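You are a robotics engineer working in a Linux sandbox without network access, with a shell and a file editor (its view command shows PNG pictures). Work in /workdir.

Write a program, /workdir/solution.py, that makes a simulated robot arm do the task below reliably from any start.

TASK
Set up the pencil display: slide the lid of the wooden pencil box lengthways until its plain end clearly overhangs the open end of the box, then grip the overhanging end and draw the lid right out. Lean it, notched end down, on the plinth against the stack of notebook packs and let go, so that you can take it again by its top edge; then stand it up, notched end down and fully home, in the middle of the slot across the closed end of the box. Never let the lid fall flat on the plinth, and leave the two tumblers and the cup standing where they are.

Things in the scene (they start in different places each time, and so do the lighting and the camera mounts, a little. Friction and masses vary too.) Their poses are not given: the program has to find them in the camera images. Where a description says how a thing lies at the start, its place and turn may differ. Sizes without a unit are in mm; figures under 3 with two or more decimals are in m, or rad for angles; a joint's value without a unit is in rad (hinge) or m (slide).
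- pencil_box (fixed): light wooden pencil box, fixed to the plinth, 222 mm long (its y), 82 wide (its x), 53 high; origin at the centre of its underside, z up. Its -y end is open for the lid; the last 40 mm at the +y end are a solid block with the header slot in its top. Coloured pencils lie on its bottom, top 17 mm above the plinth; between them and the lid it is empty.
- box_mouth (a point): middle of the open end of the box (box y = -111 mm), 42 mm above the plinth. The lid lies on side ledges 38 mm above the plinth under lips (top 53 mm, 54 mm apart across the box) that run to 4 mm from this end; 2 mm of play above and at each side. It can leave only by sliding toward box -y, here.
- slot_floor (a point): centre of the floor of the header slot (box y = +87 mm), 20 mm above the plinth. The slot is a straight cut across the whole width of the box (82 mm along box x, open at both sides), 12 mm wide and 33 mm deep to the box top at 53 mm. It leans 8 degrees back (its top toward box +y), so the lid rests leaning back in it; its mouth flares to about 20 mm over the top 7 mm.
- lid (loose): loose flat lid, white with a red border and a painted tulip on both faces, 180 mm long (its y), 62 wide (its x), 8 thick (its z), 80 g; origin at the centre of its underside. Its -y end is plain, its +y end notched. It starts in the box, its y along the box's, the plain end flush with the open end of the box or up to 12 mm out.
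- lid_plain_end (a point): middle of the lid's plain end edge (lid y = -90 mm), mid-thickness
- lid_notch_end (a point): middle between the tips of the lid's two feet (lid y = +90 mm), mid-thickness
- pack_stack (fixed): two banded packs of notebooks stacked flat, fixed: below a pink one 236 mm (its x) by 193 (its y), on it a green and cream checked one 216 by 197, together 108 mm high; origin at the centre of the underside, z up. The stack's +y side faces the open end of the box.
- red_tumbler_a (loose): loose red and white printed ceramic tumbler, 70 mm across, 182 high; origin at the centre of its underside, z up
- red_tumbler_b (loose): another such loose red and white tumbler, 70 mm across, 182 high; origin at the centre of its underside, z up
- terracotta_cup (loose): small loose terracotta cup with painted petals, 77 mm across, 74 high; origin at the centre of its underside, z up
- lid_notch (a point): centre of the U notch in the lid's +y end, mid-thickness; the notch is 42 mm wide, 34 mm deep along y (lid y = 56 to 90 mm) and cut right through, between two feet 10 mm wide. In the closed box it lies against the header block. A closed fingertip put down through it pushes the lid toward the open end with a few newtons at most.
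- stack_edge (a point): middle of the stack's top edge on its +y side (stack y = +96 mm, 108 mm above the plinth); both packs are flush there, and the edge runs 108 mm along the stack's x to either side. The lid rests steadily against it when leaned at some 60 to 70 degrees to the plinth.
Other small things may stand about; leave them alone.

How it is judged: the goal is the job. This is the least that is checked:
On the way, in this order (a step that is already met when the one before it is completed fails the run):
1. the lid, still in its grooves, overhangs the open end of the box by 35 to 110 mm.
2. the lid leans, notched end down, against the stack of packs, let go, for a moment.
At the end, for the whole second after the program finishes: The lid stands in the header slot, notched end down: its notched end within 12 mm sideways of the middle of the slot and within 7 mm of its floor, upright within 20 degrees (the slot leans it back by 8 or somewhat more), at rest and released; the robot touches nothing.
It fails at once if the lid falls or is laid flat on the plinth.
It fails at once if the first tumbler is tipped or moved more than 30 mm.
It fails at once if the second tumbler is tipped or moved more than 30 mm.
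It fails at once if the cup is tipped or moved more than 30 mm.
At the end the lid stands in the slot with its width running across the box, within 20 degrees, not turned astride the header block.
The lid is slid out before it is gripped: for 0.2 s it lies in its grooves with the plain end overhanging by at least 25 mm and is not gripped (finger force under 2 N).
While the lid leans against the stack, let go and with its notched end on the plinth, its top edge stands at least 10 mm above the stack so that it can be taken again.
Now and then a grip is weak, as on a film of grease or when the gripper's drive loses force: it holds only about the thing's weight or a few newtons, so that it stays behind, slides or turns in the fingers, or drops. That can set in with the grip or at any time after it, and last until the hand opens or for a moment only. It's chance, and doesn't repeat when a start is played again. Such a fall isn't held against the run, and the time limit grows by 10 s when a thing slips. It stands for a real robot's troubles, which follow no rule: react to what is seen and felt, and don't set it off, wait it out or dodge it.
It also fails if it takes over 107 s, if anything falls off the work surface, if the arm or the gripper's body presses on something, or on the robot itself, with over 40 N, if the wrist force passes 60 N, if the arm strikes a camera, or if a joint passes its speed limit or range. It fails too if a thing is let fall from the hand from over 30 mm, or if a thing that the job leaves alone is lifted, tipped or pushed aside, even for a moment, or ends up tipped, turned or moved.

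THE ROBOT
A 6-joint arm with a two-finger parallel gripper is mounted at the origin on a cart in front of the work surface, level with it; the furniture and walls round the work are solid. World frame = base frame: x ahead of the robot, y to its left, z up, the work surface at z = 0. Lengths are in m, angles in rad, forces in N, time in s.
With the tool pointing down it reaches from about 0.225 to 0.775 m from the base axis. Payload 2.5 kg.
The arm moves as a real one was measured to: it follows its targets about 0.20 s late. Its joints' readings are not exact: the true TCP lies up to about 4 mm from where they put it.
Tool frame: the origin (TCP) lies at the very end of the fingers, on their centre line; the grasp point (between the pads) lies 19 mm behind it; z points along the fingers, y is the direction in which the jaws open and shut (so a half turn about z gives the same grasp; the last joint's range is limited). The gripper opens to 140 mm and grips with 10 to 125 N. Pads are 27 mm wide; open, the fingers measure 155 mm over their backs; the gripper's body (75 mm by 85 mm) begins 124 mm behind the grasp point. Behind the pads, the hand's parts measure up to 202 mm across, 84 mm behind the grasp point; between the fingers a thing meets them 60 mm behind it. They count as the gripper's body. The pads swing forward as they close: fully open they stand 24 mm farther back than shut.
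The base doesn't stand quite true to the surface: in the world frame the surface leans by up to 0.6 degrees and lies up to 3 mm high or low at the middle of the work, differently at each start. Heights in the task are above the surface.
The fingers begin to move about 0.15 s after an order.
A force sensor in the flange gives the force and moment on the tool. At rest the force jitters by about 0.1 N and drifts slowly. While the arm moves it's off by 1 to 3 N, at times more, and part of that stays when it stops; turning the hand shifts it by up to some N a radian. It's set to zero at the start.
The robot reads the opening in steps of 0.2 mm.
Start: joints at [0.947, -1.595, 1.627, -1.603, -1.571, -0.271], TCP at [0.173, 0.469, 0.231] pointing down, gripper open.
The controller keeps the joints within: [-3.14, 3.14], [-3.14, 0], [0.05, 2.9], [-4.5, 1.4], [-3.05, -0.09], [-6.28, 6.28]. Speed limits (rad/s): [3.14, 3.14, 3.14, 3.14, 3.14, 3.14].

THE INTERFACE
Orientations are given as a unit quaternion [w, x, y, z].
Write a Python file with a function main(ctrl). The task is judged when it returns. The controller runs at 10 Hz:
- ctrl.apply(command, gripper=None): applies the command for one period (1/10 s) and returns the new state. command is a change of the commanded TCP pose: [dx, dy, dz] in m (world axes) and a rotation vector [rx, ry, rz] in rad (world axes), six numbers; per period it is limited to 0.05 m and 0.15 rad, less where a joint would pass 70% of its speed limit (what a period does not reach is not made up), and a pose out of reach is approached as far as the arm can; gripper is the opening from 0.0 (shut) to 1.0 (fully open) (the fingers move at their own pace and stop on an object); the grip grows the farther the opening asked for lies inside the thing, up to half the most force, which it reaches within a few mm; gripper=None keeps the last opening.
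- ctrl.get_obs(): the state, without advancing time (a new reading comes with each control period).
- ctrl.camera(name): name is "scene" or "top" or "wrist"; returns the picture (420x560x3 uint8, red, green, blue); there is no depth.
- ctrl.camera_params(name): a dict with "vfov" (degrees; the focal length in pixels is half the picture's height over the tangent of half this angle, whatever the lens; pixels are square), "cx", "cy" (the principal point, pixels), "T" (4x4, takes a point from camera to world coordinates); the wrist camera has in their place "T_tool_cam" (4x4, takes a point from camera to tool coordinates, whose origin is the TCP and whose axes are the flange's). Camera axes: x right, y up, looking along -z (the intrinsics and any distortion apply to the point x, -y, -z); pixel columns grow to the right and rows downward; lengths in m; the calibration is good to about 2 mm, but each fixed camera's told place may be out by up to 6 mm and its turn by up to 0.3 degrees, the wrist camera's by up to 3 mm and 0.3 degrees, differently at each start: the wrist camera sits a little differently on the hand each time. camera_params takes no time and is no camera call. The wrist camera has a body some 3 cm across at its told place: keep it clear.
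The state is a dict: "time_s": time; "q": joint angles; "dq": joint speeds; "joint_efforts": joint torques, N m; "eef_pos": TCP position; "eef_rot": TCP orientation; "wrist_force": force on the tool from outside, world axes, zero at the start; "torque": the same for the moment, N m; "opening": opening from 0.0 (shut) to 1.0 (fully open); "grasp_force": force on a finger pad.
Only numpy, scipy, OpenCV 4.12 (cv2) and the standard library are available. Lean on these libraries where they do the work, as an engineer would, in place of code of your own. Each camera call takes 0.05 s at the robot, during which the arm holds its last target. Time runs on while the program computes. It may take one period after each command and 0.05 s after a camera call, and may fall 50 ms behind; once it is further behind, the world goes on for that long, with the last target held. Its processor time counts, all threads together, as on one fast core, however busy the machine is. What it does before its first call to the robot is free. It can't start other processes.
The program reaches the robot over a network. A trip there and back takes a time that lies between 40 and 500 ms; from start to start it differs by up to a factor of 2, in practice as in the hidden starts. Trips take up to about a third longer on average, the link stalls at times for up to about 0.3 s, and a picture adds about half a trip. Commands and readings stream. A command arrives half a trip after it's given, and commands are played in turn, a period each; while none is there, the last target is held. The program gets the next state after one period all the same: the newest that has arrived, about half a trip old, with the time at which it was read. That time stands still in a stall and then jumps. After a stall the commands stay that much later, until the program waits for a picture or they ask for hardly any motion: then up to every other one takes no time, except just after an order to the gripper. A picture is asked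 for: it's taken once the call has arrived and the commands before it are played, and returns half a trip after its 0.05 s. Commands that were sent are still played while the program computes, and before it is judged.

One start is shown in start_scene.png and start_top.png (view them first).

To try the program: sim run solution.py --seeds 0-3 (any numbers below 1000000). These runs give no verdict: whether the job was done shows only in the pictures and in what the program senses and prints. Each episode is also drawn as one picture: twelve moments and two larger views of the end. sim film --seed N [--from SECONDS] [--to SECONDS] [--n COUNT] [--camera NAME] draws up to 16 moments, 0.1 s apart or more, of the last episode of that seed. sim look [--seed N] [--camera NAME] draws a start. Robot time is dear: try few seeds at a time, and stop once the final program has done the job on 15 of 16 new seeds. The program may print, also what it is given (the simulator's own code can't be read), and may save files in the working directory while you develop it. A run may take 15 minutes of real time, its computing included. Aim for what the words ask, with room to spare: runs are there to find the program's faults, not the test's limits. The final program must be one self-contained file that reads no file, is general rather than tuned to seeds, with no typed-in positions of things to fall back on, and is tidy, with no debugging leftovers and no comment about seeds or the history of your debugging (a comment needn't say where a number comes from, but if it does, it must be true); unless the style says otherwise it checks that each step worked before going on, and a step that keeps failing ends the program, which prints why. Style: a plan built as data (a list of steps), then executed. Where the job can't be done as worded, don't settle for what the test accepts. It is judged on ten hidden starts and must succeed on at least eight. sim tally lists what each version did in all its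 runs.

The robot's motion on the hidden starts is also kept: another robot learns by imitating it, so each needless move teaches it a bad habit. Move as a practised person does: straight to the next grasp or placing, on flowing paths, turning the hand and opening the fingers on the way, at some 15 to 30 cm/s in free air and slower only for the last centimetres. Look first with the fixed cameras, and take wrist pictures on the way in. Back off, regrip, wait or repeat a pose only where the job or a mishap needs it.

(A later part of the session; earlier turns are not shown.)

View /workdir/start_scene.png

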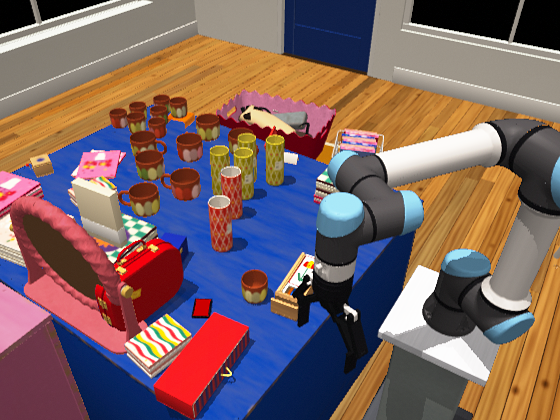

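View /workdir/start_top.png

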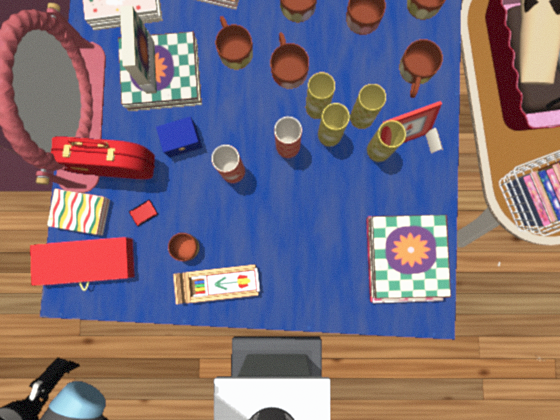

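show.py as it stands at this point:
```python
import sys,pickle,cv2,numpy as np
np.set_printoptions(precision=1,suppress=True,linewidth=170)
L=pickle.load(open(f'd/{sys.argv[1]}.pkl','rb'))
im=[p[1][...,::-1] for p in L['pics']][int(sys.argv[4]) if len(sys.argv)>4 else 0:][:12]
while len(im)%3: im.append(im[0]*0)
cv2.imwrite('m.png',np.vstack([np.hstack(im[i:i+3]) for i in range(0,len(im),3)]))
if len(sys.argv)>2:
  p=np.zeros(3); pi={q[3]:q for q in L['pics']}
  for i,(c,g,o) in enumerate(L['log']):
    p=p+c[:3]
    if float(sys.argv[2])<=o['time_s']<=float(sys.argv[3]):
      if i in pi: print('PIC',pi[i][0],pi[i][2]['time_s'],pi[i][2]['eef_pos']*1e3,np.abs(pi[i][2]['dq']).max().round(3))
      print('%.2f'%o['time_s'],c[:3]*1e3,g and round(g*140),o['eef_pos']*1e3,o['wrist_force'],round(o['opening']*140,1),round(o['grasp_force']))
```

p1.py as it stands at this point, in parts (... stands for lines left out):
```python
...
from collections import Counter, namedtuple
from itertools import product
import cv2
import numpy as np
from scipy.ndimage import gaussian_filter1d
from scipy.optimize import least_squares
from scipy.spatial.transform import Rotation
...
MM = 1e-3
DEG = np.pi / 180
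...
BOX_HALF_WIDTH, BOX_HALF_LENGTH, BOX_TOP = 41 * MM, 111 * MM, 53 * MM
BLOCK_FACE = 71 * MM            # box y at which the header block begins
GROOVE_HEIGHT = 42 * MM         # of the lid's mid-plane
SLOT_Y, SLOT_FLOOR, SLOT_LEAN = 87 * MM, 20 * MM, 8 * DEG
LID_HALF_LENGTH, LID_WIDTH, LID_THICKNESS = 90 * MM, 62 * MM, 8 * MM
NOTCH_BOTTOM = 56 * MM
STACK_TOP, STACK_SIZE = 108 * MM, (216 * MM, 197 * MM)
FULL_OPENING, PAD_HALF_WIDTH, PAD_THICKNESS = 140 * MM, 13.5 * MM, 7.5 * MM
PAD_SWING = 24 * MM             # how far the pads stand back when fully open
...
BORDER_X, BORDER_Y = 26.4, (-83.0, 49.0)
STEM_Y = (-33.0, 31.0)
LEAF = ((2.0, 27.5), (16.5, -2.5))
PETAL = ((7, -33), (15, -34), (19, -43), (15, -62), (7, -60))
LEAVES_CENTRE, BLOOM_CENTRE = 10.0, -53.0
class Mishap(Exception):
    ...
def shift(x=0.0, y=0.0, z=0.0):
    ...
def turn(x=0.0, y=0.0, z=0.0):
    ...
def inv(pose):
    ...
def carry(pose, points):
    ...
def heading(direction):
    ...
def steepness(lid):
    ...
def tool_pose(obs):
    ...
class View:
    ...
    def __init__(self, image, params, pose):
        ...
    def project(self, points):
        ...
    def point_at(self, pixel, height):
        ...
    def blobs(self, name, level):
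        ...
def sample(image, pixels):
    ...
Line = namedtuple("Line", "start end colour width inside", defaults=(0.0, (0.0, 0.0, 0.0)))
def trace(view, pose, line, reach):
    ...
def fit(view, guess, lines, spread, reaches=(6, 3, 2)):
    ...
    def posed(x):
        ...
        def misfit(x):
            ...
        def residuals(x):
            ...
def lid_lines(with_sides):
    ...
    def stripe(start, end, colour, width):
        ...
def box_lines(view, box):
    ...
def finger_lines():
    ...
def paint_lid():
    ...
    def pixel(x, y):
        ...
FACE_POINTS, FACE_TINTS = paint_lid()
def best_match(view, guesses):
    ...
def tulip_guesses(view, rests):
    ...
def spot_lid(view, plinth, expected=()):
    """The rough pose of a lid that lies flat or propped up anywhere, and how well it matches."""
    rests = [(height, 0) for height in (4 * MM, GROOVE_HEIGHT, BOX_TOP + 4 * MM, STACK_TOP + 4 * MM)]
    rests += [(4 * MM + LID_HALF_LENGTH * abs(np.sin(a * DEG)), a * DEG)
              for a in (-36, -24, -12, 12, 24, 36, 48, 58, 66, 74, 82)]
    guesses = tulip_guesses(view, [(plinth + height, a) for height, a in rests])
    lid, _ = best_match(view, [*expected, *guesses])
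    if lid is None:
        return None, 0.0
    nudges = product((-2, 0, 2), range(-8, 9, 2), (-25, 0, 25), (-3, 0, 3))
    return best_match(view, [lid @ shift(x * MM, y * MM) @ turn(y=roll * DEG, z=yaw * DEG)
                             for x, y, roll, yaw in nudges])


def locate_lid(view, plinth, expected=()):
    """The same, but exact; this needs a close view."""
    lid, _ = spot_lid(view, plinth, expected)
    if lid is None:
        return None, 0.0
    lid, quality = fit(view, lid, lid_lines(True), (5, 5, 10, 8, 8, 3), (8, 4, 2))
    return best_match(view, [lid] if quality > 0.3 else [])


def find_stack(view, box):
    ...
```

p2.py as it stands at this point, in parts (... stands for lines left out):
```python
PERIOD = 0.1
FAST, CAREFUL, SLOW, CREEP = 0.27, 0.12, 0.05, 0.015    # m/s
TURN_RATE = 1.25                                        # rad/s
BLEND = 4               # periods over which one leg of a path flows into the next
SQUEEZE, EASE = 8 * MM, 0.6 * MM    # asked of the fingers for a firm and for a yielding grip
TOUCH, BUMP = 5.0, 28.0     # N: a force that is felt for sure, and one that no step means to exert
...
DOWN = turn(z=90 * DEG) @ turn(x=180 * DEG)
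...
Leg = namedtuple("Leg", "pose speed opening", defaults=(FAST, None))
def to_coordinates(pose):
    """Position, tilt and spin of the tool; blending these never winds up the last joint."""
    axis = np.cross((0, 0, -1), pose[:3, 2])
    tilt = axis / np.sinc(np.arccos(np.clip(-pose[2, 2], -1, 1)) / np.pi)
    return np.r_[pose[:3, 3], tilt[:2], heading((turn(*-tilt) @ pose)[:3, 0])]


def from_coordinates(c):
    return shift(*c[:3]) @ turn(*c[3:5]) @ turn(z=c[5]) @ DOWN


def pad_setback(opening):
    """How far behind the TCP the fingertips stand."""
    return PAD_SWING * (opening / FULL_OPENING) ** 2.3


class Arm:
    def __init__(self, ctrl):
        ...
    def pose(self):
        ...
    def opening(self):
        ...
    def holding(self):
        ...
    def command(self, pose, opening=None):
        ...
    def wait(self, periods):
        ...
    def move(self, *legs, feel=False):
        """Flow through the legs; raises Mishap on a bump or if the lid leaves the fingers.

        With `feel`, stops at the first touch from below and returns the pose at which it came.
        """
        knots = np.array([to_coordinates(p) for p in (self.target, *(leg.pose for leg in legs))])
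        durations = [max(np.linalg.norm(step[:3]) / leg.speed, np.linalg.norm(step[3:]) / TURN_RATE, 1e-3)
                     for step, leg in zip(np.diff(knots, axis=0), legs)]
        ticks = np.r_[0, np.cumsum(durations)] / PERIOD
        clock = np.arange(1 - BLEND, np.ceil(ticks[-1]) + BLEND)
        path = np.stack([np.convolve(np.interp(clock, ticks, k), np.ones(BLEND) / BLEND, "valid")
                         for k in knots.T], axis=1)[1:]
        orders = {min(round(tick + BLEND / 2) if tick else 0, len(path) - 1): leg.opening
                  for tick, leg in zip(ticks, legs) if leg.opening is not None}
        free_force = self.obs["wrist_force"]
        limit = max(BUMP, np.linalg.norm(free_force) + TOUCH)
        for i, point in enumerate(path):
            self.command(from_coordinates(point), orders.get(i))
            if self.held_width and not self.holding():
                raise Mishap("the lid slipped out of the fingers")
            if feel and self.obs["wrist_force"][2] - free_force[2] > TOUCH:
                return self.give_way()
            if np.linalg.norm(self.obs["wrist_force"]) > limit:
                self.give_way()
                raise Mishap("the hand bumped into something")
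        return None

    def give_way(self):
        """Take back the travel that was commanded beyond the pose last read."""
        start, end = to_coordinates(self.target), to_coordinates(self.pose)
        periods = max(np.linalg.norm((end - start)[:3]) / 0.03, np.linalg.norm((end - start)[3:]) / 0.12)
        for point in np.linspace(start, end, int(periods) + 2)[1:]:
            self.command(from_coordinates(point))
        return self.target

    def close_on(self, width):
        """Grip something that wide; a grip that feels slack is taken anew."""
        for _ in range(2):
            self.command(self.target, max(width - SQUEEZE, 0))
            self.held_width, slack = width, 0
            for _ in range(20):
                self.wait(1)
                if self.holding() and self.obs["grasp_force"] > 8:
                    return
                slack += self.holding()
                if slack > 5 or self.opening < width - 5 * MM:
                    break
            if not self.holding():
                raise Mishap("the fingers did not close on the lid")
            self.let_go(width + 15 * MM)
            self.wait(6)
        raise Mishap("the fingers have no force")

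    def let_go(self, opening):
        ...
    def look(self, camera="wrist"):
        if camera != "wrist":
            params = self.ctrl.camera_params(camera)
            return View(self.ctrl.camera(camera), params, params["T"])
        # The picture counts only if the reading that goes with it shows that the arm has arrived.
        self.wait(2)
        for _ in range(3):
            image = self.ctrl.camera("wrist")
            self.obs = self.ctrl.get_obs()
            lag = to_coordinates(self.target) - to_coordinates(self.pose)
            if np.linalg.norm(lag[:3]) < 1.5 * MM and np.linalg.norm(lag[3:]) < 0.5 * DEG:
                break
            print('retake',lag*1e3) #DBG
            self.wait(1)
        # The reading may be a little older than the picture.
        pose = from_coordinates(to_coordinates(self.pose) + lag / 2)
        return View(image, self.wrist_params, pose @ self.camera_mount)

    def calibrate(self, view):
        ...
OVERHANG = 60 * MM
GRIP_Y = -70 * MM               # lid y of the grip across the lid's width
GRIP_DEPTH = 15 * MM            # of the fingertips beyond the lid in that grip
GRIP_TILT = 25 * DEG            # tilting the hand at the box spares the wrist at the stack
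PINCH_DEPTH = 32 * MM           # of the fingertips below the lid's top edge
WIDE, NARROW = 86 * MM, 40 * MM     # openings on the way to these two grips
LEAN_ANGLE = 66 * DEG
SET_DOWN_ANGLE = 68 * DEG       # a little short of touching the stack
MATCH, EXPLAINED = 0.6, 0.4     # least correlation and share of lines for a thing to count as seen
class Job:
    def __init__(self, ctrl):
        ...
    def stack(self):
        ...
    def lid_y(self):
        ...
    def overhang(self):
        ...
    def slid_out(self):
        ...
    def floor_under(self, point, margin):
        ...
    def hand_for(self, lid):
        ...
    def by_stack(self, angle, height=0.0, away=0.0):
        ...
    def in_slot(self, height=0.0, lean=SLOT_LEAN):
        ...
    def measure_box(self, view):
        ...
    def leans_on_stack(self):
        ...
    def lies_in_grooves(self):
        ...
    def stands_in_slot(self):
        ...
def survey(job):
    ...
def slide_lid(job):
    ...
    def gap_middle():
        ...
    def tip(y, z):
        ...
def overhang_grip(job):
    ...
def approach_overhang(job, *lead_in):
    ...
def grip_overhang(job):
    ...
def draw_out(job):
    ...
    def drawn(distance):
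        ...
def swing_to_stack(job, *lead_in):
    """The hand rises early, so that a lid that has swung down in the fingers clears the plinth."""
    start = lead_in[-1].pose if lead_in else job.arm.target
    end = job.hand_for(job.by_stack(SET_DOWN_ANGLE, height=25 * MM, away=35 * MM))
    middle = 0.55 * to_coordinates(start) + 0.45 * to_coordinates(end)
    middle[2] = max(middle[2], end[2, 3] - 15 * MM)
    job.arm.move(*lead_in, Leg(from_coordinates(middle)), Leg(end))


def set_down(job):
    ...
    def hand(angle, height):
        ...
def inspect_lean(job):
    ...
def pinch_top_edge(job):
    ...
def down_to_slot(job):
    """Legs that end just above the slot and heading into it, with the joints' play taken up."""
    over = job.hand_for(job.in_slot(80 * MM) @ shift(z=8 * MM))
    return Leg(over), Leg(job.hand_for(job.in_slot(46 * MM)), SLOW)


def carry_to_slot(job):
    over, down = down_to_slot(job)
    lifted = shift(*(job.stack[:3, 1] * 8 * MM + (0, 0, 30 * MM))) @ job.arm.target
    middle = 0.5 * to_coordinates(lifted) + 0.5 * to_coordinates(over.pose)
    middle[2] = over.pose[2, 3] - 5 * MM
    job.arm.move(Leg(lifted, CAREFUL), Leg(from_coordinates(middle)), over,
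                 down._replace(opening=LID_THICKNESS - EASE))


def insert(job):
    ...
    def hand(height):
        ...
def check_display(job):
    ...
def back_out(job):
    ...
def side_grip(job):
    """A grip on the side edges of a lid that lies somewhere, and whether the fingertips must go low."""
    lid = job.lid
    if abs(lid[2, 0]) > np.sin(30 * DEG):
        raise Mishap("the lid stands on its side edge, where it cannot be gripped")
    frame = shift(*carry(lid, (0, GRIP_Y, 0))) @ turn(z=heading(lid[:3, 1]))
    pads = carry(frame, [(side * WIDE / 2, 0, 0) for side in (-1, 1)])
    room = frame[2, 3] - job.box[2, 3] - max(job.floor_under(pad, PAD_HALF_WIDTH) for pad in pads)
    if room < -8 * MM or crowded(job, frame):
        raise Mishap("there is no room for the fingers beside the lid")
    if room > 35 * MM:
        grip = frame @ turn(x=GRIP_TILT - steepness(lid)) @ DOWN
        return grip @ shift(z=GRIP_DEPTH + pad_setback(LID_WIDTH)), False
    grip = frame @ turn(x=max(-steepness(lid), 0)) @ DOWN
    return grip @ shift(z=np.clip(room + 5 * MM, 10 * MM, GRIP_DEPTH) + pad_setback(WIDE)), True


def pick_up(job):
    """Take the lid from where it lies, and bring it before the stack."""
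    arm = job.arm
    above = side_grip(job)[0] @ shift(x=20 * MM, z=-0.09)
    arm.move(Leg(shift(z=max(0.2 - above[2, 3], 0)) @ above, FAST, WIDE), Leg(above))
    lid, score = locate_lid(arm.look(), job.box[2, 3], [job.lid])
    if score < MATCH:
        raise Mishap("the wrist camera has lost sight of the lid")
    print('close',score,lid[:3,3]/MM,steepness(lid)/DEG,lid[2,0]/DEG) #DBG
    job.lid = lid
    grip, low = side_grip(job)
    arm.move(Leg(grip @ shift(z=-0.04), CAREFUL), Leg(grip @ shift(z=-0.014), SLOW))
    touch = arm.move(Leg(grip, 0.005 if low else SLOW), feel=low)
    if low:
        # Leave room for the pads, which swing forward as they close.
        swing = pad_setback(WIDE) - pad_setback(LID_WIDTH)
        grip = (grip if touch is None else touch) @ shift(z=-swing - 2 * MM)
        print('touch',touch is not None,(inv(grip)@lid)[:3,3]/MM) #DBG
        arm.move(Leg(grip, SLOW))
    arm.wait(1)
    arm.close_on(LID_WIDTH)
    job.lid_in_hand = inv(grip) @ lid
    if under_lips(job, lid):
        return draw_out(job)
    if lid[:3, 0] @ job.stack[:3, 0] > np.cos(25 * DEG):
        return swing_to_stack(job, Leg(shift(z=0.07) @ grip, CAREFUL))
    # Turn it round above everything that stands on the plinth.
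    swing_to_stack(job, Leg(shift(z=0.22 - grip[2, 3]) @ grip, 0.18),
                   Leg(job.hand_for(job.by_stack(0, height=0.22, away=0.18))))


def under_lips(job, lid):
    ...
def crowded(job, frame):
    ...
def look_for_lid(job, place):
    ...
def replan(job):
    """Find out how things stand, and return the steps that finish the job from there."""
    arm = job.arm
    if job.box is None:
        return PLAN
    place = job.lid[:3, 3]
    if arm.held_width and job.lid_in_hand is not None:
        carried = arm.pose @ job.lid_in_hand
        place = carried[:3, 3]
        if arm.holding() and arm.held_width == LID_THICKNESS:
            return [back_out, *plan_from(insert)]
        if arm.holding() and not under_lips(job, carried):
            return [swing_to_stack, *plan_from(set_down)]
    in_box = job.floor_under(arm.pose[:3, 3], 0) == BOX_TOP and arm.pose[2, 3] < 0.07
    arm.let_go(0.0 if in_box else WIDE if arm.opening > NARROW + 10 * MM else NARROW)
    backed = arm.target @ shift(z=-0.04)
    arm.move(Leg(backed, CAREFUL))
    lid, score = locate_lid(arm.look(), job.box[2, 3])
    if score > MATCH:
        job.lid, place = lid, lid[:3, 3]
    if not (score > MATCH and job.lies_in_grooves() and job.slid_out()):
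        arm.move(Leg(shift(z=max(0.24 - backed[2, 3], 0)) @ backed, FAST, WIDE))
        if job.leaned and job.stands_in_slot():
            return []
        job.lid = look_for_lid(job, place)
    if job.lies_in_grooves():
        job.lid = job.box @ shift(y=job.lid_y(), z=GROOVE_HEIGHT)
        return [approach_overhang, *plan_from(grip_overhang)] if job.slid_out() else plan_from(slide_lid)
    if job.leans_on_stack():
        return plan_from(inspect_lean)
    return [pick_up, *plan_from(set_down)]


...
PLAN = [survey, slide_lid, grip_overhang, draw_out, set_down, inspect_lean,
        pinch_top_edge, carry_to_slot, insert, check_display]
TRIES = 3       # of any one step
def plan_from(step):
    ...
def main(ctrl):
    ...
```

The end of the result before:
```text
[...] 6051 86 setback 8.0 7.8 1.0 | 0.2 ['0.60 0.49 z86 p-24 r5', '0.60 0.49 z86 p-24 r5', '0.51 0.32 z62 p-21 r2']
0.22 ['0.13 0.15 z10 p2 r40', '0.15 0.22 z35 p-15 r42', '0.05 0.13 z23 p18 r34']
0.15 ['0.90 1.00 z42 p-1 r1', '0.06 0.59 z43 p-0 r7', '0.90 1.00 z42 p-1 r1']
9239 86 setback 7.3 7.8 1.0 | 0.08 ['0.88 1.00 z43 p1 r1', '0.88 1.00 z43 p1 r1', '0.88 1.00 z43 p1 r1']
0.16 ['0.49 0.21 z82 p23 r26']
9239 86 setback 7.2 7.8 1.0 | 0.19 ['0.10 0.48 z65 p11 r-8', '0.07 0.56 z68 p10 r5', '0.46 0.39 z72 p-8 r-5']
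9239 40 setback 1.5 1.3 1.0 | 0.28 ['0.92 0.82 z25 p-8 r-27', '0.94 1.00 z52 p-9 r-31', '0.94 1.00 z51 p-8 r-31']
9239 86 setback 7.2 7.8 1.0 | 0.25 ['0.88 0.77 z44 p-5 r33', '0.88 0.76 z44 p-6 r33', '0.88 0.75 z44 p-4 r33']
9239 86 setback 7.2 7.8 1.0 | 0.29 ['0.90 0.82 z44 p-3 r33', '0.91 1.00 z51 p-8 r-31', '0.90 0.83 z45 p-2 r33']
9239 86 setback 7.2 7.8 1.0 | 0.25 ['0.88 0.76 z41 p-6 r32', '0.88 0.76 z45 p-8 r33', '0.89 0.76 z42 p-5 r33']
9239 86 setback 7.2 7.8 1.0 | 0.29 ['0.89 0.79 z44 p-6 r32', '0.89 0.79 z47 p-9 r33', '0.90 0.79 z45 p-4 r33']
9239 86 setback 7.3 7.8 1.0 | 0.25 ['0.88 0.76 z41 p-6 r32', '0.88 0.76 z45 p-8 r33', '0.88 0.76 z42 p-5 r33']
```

```bash
cd /workdir; python3 show.py 6051 17 24 4
```

View /workdir/m.png

```text
17.02 [-0.3 -1.9 -5.7] None [ 511.3 -189.3   79.9] [-0.4  0.3  0.4] 86.0 0
17.10 [-0.5 -2.9 -8.5] None [ 511.3 -189.5   79.5] [-0.2  0.3  0.4] 86.0 0
17.23 [ -0.7  -3.9 -11.3] None [ 511.2 -190.3   76.9] [-0.5  0.7  1.1] 86.0 0
17.32 [ -0.6  -3.8 -11.2] None [ 510.9 -191.7   73. ] [-0.2  0.1  1. ] 86.0 0
17.43 [-0.5 -2.8 -9.6] None [ 510.6 -194.3   65.6] [-0.5  0.2  0.8] 86.0 0
17.52 [-0.3 -1.7 -8. ] None [ 510.1 -197.5   56.2] [-0.6  0.4 -0.2] 86.0 0
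17.62 [-0.1 -0.7 -6.5] None [ 509.5 -200.6   46.7] [-0.1  0.5  0.4] 86.0 0
17.71 [ 0.   0.2 -5. ] None [ 509.  -203.3   38.1] [-0.3  0.  -0.1] 86.0 0
17.82 [ 0.   0.2 -5. ] None [ 508.6 -205.6   29.4] [-0.3  0.4 -0.3] 86.0 0
17.93 [ 0.   0.2 -3.9] None [ 508.3 -207.    21.7] [-0.2  2.5  0.9] 86.0 0
18.03 [ 0.   0.1 -2.7] None [ 508.3 -207.1   15.1] [0.2 4.4 2.2] 86.0 0
18.12 [ 0.   0.1 -1.4] None [ 508.3 -207.1   10.3] [-0.5  4.8  1.7] 86.0 0
18.18 [ 0.   0.  -0.2] None [ 508.3 -207.1    7.6] [-0.   4.   1.7] 86.0 0
18.32 [ 0.   0.  -0.1] None [ 508.2 -207.     2.3] [-0.5  3.2  1.4] 86.0 0
18.43 [ 0.   0.  -0.2] None [ 508.2 -207.    -0.1] [-0.4  2.2  1.2] 86.0 0
18.49 [ 0.   0.  -0.4] None [ 508.2 -206.9   -0.9] [-0.5  2.6  0.9] 86.0 0
18.62 [ 0.   0.  -0.5] None [ 508.2 -206.9   -1.8] [-0.3  2.2  1.1] 86.0 0
18.68 [ 0.   0.  -0.5] None [ 508.2 -206.9   -2. ] [-0.4  2.3  1. ] 86.0 0
18.82 [ 0.   0.  -0.5] None [ 508.3 -206.9   -2.5] [-0.2  2.2  1.3] 86.0 0
18.93 [ 0.   0.  -0.5] None [ 508.3 -206.9   -2.9] [-0.4  2.2  1.4] 86.0 0
19.02 [ 0.   0.  -0.5] None [ 508.3 -206.9   -3.4] [-0.3  1.7  0.9] 86.0 0
19.12 [ 0.   0.  -0.5] None [ 508.3 -206.9   -3.9] [-0.2  1.6  0.6] 86.0 0
19.23 [ 0.   0.  -0.5] None [ 508.3 -206.9   -4.4] [-0.5  1.9  2.5] 86.0 1
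19.31 [ 0.   0.  -0.5] None [ 508.4 -206.9   -4.6] [-2.8  3.4  7.6] 86.0 3
19.43 [0.2 0.  2.2] None [ 508.5 -207.    -4.8] [-5.9  4.9 14.6] 86.0 7
19.52 [-0.  -0.1  1.2] None [ 508.7 -207.    -4.9] [-8.8  6.5 20.9] 86.0 10
19.62 [-0.  -0.1  1.5] None [ 508.7 -207.    -5. ] [-9.7  6.6 22.2] 86.0 11
19.73 [-0.  -0.1  1.5] None [ 508.5 -206.9   -4.6] [-4.7  3.7  8.8] 86.0 5
19.82 [-0.  -0.1  1.5] None [ 508.4 -206.9   -4.1] [-0.5  1.5 -0.5] 86.0 0
19.93 [-0.  -0.   0.3] None [ 508.3 -206.9   -2.8] [-0.3  1.3 -0.3] 86.0 0
20.02 [0. 0. 0.] None [ 508.3 -206.9   -1.4] [-0.5  1.4 -0.4] 86.0 0
20.12 [0. 0. 0.] 54 [ 508.3 -207.    -0.1] [-0.4  1.8 -0.3] 86.0 0
20.23 [0. 0. 0.] None [ 508.3 -207.     0.9] [ 0.1  2.3 -0.3] 86.0 0
20.32 [0. 0. 0.] None [ 508.3 -207.     1.2] [-0.   1.9 -0.7] 86.0 0
20.43 [0. 0. 0.] None [ 508.4 -207.     1.5] [1.4 3.2 0. ] 74.0 0
20.52 [0. 0. 0.] None [ 508.7 -206.9    2.1] [-2.3  5.8  8.9] 58.1 62
20.62 [0. 0. 3.] None [ 508.7 -206.9    2.1] [-1.7  5.4 10.1] 58.1 62
20.72 [0. 0. 6.] None [ 508.7 -206.9    2.1] [-1.9  5.6  9.7] 58.1 62
20.82 [0. 0. 9.] None [ 508.6 -206.9    2.1] [1.1 4.1 2.6] 58.1 62
20.91 [ 0.  0. 12.] None [ 508.2 -206.7    2.9] [ 0.1  3.5 -2.2] 57.9 63
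21.02 [ 0.  0. 12.] None [ 508.2 -206.7    7.2] [ 0.1  3.3 -2.2] 57.9 63
21.12 [ 0.   0.  12.4] None [ 508.2 -206.8   14. ] [ 0.3  3.1 -2.1] 57.9 63
21.23 [ 0.1  0.2 14.5] None [ 508.3 -206.8   23.5] [ 0.1  3.3 -1.9] 57.9 63
21.32 [ 0.2  0.4 16.6] None [ 508.4 -206.9   34.6] [ 0.1  3.  -1.7] 57.9 63
21.43 [ 0.3  0.6 18.7] None [ 508.4 -207.2   46.6] [-0.5  1.1 -1.5] 57.9 63
21.52 [ 0.4  0.7 20.4] None [ 508.4 -207.3   59.8] [-0.4 -0.  -1.4] 57.9 63
21.63 [ 0.4  0.7 17.3] None [ 508.4 -207.2   75.9] [-0.8  0.  -2. ] 57.9 63
21.73 [ 0.4  0.7 12.8] None [ 508.3 -206.8   91.1] [-0.  -1.2 -1.5] 57.9 63
21.82 [0.4 0.7 8.4] None [ 508.1 -206.2  108.8] [-0.2  0.1 -0.4] 57.9 63
21.89 [0.4 0.7 4. ] None [ 508.1 -205.8  120.5] [-0.3  0.5  0.1] 57.9 63
22.02 [0.4 0.7 2.8] None [ 508.1 -205.2  139.9] [-0.7  1.8 -0.6] 57.9 63
22.02 [0.3 0.7 2.6] None [ 508.1 -205.2  140.9] [-0.7  1.5 -0.9] 57.9 63
22.23 [0.2 0.5 1.9] None [ 508.5 -204.5  160.3] [-0.9  2.1 -1.7] 57.9 63
22.32 [0.2 0.3 1.2] None [ 508.7 -203.9  164.7] [-0.1  1.5 -2.7] 57.9 63
22.43 [0.1 0.1 0.5] None [ 508.8 -203.3  168.4] [ 0.5  1.4 -3.2] 57.9 63
22.50 [0. 0. 0.] None [ 509.1 -202.6  170.8] [-0.3  1.4 -3.9] 57.9 63
22.62 [0. 0. 0.] None [ 509.9 -201.4  173.8] [-0.3  1.8 -4.5] 57.9 63
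PIC wrist 22.9417 [ 511.8 -200.   177. ] 0.051
23.29 [-0.4 -2.7 -1.3] None [ 511.9 -199.9  177.3] [-0.6  0.9 -4.4] 57.9 63
23.39 [-0.8 -5.3 -2.7] None [ 511.9 -199.9  177.3] [-0.6  1.  -4.4] 57.9 63
23.49 [-1.2 -8.  -4. ] None [ 511.9 -200.4  177.1] [-0.6  1.5 -4.5] 57.9 63
23.57 [-1.4 -9.1 -4.8] None [ 511.7 -202.1  176.3] [-0.5  1.6 -3.9] 57.9 63
23.67 [-1.  -6.4 -3.8] None [ 511.2 -205.2  174.7] [-0.   1.2 -3.7] 57.9 63
23.79 [-0.6 -3.7 -2.8] 61 [ 510.2 -212.4  171. ] [-0.5  1.8 -4.4] 57.9 63
23.89 [-0.2 -1.1 -1.9] None [ 509.1 -219.8  167. ] [-0.2  1.5 -4.2] 57.9 63
23.99 [ 0.   0.  -1.5] None [ 508.  -226.6  163.1] [-0.4  1.4 -4.4] 57.9 63
```

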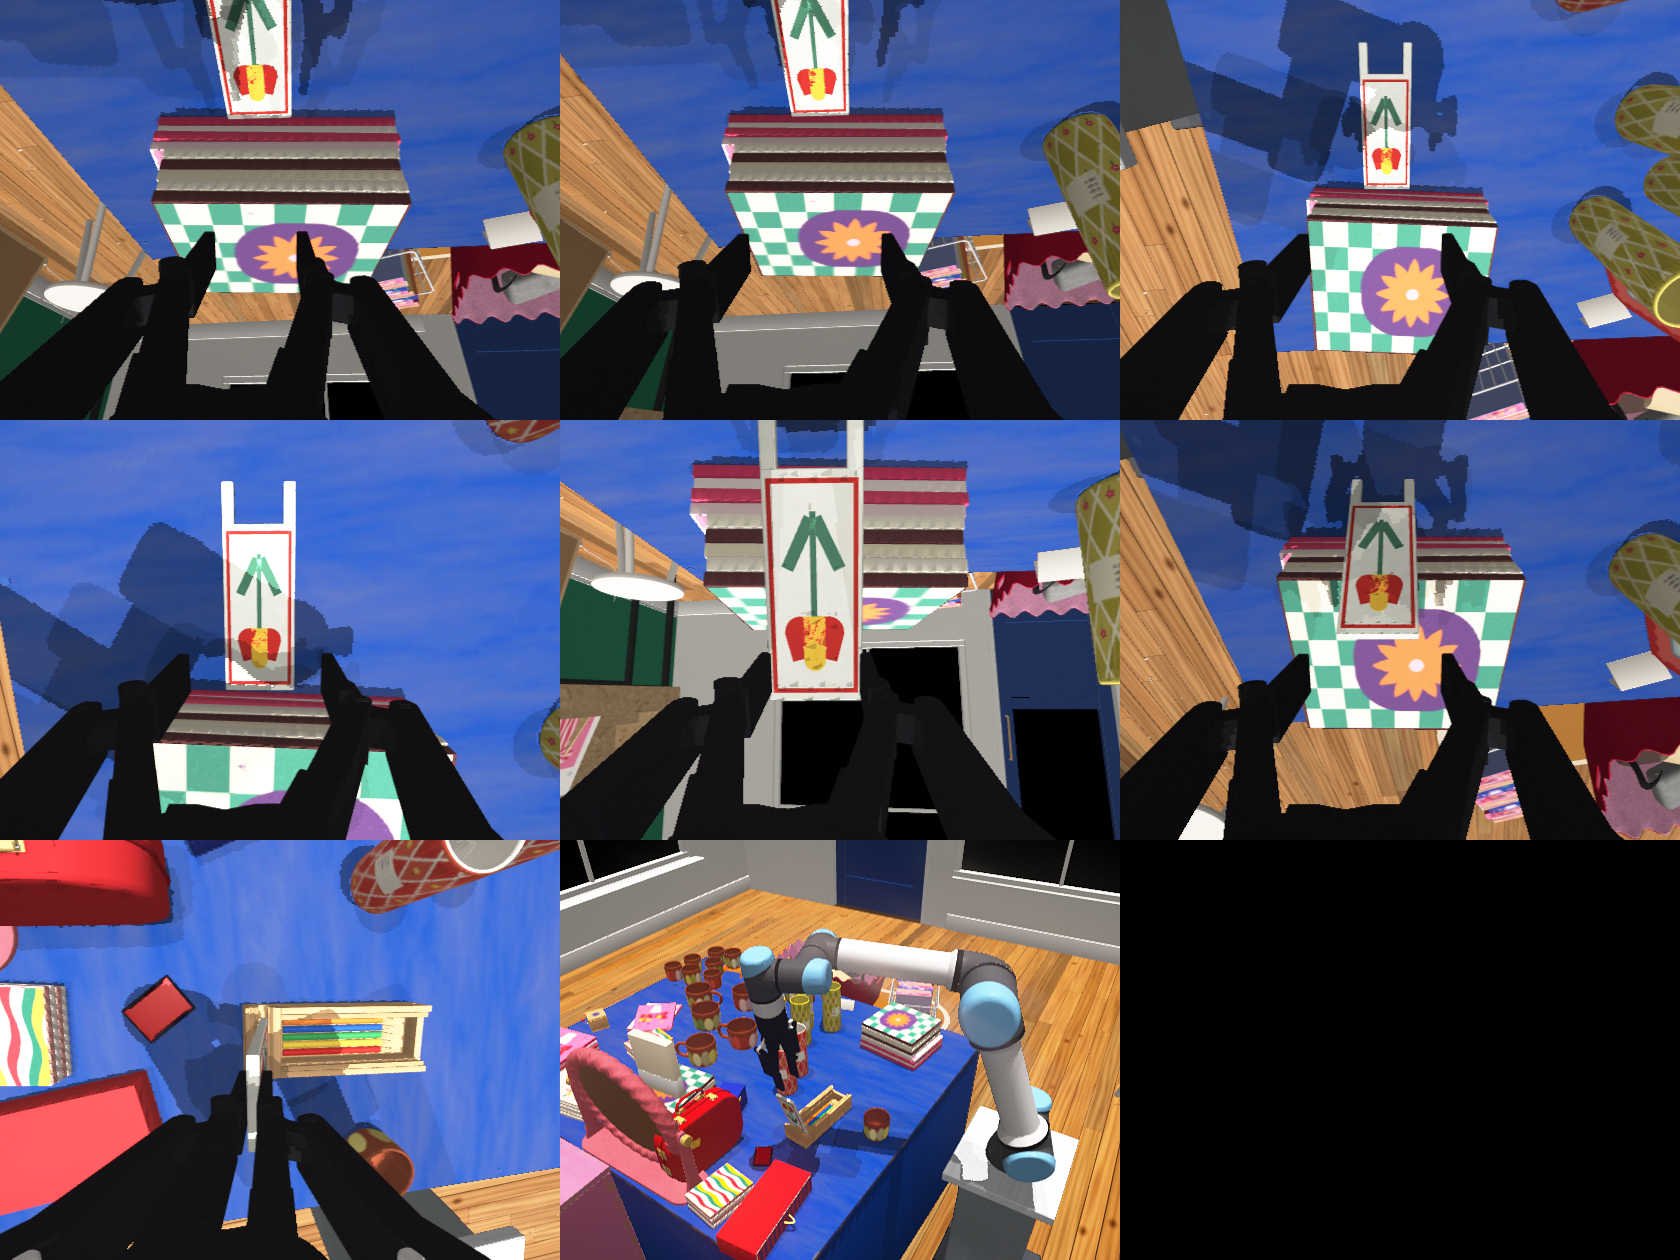

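```bash
cd /workdir; python3 - <<'E'
s=open('p1.py').read()
def rep(a,b):
    global s
    assert s.count(a)==1,a
    s=s.replace(a,b)
rep('''    lid, quality = fit(view, lid, lid_lines(True), (5, 5, 10, 8, 8, 3), (8, 4, 2))
''','''    for reaches in ((8, 4), (4, 2)):
        lid, quality = fit(view, lid, lid_lines(True), (10, 10, 30, 20, 20, 5), reaches)
''')
rep("(-25, 0, 25)","(-30, 0, 30)")
open('p1.py','w').write(s)
s=open('p2.py').read()
rep('''"""Position, tilt and spin of the tool; blending these never winds up the last joint."""''','''"""Position, tilt and spin of the tool, in which paths are blended."""''')
rep('''def pad_setback''','''def difference(start, end):
    """The change of coordinates from one pose to another, the short way round."""
    change = to_coordinates(end) - to_coordinates(start)
    change[5] = (change[5] + np.pi) % (2 * np.pi) - np.pi
    return change


def between(start, end, share):
    return from_coordinates(to_coordinates(start) + share * difference(start, end))


def at_least(height, pose):
    """The pose, raised to a height if it is lower."""
    return shift(z=max(height - pose[2, 3], 0)) @ pose


def pad_setback''')
rep('''        durations = [max(''','''        knots[:, 5] = np.unwrap(knots[:, 5])
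        last_joint = self.obs["q"][5] - (knots[:, 5] - knots[0, 5])
        unwind = np.abs(last_joint) > LAST_JOINT_RANGE
        knots[1:, 5] += (2 * np.pi * np.sign(last_joint) * unwind)[1:]
        durations = [max(''')
rep("BLEND = 4 ","LAST_JOINT_RANGE = 4.6  # beyond this a turn goes the other way round\nBLEND = 4 ")
a=s.index("    def give_way"); b=s.index("    def close_on")
s=s[:a]+'''    def give_way(self):
        """Take back the travel that was commanded beyond the pose last read, and let the force go."""
        start, end = self.target, self.pose
        change = difference(start, end)
        periods = int(max(np.linalg.norm(change[:3]) / 0.03, np.linalg.norm(change[3:]) / 0.12)) + 1
        for i in range(periods):
            self.command(between(start, end, (i + 1) / periods))
        self.wait(4)
        return end

'''+s[b:]
rep("lag = to_coordinates(self.target) - to_coordinates(self.pose)","lag = difference(self.pose, self.target)")
rep('''        pose = from_coordinates(to_coordinates(self.pose) + lag / 2)
        return View(image, self.wrist_params, pose @ self.camera_mount)''','''        return View(image, self.wrist_params, between(self.pose, self.target, 0.5) @ self.camera_mount)''')
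rep('''    middle = 0.55 * to_coordinates(start) + 0.45 * to_coordinates(end)
    middle[2] = max(middle[2], end[2, 3] - 15 * MM)
    job.arm.move(*lead_in, Leg(from_coordinates(middle)), Leg(end))''','''    job.arm.move(*lead_in, Leg(at_least(end[2, 3] - 15 * MM, between(start, end, 0.45))), Leg(end))''')
rep('''    middle = 0.5 * to_coordinates(lifted) + 0.5 * to_coordinates(over.pose)
    middle[2] = over.pose[2, 3] - 5 * MM
    job.arm.move(Leg(lifted, CAREFUL), Leg(from_coordinates(middle)), over,
                 down._replace(opening=LID_THICKNESS - EASE))''','''    middle = at_least(over.pose[2, 3] - 5 * MM, between(lifted, over.pose, 0.5))
    job.arm.move(Leg(lifted, CAREFUL), Leg(middle), over, down)''')
rep('''    """Legs that end just above the slot and heading into it, with the joints' play taken up."""''','''    """Legs that end just above the slot and heading into it, with the joints' play taken up.

    The grip is eased on the way, so that the lid yields in the fingers if it meets anything.
    """''')
rep("Leg(job.hand_for(job.in_slot(46 * MM)), SLOW)","Leg(job.hand_for(job.in_slot(46 * MM)), SLOW, LID_THICKNESS - EASE)")
rep("Leg(shift(z=max(0.2 - above[2, 3], 0)) @ above, FAST, WIDE)","Leg(at_least(0.22, above), FAST, WIDE)")
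rep("Leg(shift(z=max(0.24 - backed[2, 3], 0)) @ backed, FAST, WIDE)","Leg(at_least(0.24, backed), FAST, WIDE)")
rep("Leg(shift(z=0.22 - grip[2, 3]) @ grip, 0.18)","Leg(at_least(0.22, grip), 0.18)")
rep('''    grip = frame @ turn(x=max(-steepness(lid), 0)) @ DOWN
''','''    # Upright, and farther from the end, where the knuckles clear whatever the lid fell against.
    tilt = -steepness(lid) if steepness(lid) < -6 * DEG else 0
    grip = frame @ turn(x=-steepness(lid)) @ shift(y=12 * MM) @ turn(x=steepness(lid) + tilt) @ DOWN
''')
rep("0.005 if low else SLOW","0.004 if low else SLOW")
rep("Leg(grip @ shift(z=-0.014), SLOW))","Leg(grip @ shift(z=-0.015), SLOW))\n    arm.wait(3)")
open('p2.py','w').write(s)
E
(cat p1.py p2.py wrap.py hook.py; echo "CASES={'5796':('draw_out',15,22,61.93),'6051':('carry_to_slot',5,1,8.3),'7406':('carry_to_slot',1,6,9.3),'9239':('draw_out',17,2,62.1),'5713':('carry_to_slot',21,4,9.3)}") > dev.py; sim run dev.py --seeds 2,7,9,10,11 | grep -v -e 'cal ' -e retake -e 'box 0'
```

```text
seed 2: ran (27.2 s, 0.45 s of it while the program computed)
  peaks (forces smoothed over 0.04 s; joint_speed as a share of its limit): {'wrist_N': 14.38, 'joint_speed': 0.39}
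  printed:
    INJECT ('draw_out', 15, 22, 61.93)
    held 0.90 1.00 [  0.28  -5.45 -37.64] [-29.81  -0.03  -0.06]
    leaning 0.89 [-0.24 -1.07  2.27] [-0.08  0.06 -0.37] foot [24.7  49.6   1.85]
    slot 1.00 [-0.3   1.84  0.  ]
    stands 0.98 0.73 [-8.19 14.23  0.  ] -2.0000000000001132 106.0
    The lid stands in the slot.
    key 5796
seed 7: ran (26.66 s, 0.44 s of it while the program computed)
  peaks (forces smoothed over 0.04 s; joint_speed as a share of its limit): {'wrist_N': 19.27, 'joint_speed': 0.39}
  printed:
    held 0.90 1.00 [-0.07  1.47  1.25] [-0.77 -0.19  0.11]
    leaning 0.89 [ 0.19 -0.31  0.95] [ 2.   -0.48 -0.33] foot [-18.41  51.73   1.87]
    INJECT ('carry_to_slot', 5, 1, 8.3)
    slot 1.00 [-0.22  1.2   0.  ]
    stands 0.93 0.81 [-10.04   4.63   0.  ] -1.1066873366519988e-13 106.0
    The lid stands in the slot.
    key 6051
seed 9: ran (32.01 s, 0.6 s of it while the program computed)
  peaks (forces smoothed over 0.04 s; joint_speed as a share of its limit): {'wrist_N': 5.48, 'joint_speed': 0.41}
  printed:
    held 0.92 0.99 [0.45 1.84 1.34] [-1.04  0.17 -0.26]
    leaning 0.87 [ 1.59 -3.16  3.43] [1.17 0.13 0.13] foot [-19.09  51.64   4.97]
    INJECT ('carry_to_slot', 21, 4, 9.3)
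    carry_to_slot at 20.0 s: the lid slipped out of the fingers
    stands 0.91 0.01 [-6.31  7.21  0.  ] 9.999999999999897 103.99999999999999
    lookout 0.88366455 (array([530.22, 329.  ,  63.62]), np.float64(5.712321426921091), np.float64(-177.1912238144319))
    pick_up at 24.3 s: there is no room for the fingers beside the lid
    stands 0.91 0.01 [-6.3   7.23  0.  ] 9.999999999999787 103.99999999999999
    lookout 0.87933815 (array([531.15, 329.24,  62.26]), np.float64(5.815390883714903), np.float64(-177.85809919871545))
    pick_up at 27.4 s: there is no room for the fingers beside the lid
    stands 0.91 0.01 [-6.3   7.22  0.  ] 9.999999999999675 103.99999999999999
    lookout 0.8777414 (array([531.14, 329.18,  62.14]), np.float64(5.840870195791755), np.float64(-177.85490384192448))
    pick_up at 30.6 s: there is no room for the fingers beside the lid
    Giving up: pick_up failed 3 times.
    key 5713
seed 10: ran (56.13 s, 0.82 s of it while the program computed)
  peaks (forces smoothed over 0.04 s; joint_speed as a share of its limit): {'wrist_N': 31.47, 'joint_speed': 0.42}
  printed:
    held 0.93 0.99 [0.06 3.35 1.11] [-0.96  0.24  0.06]
    leaning 0.89 [ 0.77 -1.06  3.33] [1.1  0.35 0.19] foot [-9.54 52.29  2.97]
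    INJECT ('carry_to_slot', 1, 6, 9.3)
    carry_to_slot at 19.2 s: the lid slipped out of the fingers
    stands 1.00 0.11 [-2.74  6.74  0.  ] 10.000000000000119 98.0
    lookout 0.915055 (array([ 558.95, -116.62,    7.89]), np.float64(3.2361770134803547), np.float64(176.31562814416145))
    close 0.86708796 [ 560.45 -115.3     6.75] -1.8146682916530126 -0.9690613495416547
    touch True [57.94  0.1  -3.83]
    held 0.93 1.00 [-0.06  0.13  0.33] [-1.39 -0.05 -0.2 ]
    leaning 0.89 [ 1.5  -1.81  3.26] [0.36 0.36 0.16] foot [-8.78 50.85  3.18]
    slot 1.00 [0.29 3.36 0.  ]
    stands 0.95 0.75 [-3.57  2.96  0.  ] 2.0000000000000027 106.0
    The lid stands in the slot.
    key 7406
seed 11: ran (27.27 s, 0.26 s of it while the program computed)
  peaks (forces smoothed over 0.04 s; joint_speed as a share of its limit): {'wrist_N': 20.05, 'joint_speed': 0.39}
  printed:
    INJECT ('draw_out', 17, 2, 62.1)
    held 0.92 1.00 [  0.41  -8.34 -39.31] [-31.5   -0.05  -0.11]
    leaning 0.90 [-0.28 -4.53  0.1 ] [ 0.29 -0.5  -0.57] foot [17.02 46.76  4.35]
    slot 1.00 [-0.54  0.69  0.  ]
    stands 0.96 0.70 [-6.26 -0.92  0.  ] -1.1114687713368693e-13 106.0
    The lid stands in the slot.
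    key 9239
seed 2 drawn, picture: /workdir/pics/film_27_2.png
seed 7 drawn, picture: /workdir/pics/film_27_7.png
seed 9 drawn, picture: /workdir/pics/film_27_9.png
seed 10 drawn, picture: /workdir/pics/film_27_10.png
seed 11 drawn, picture: /workdir/pics/film_27_11.png
5 run
```

```bash
cd /workdir; python3 show.py 5713 0 0 6
```

View /workdir/m.png

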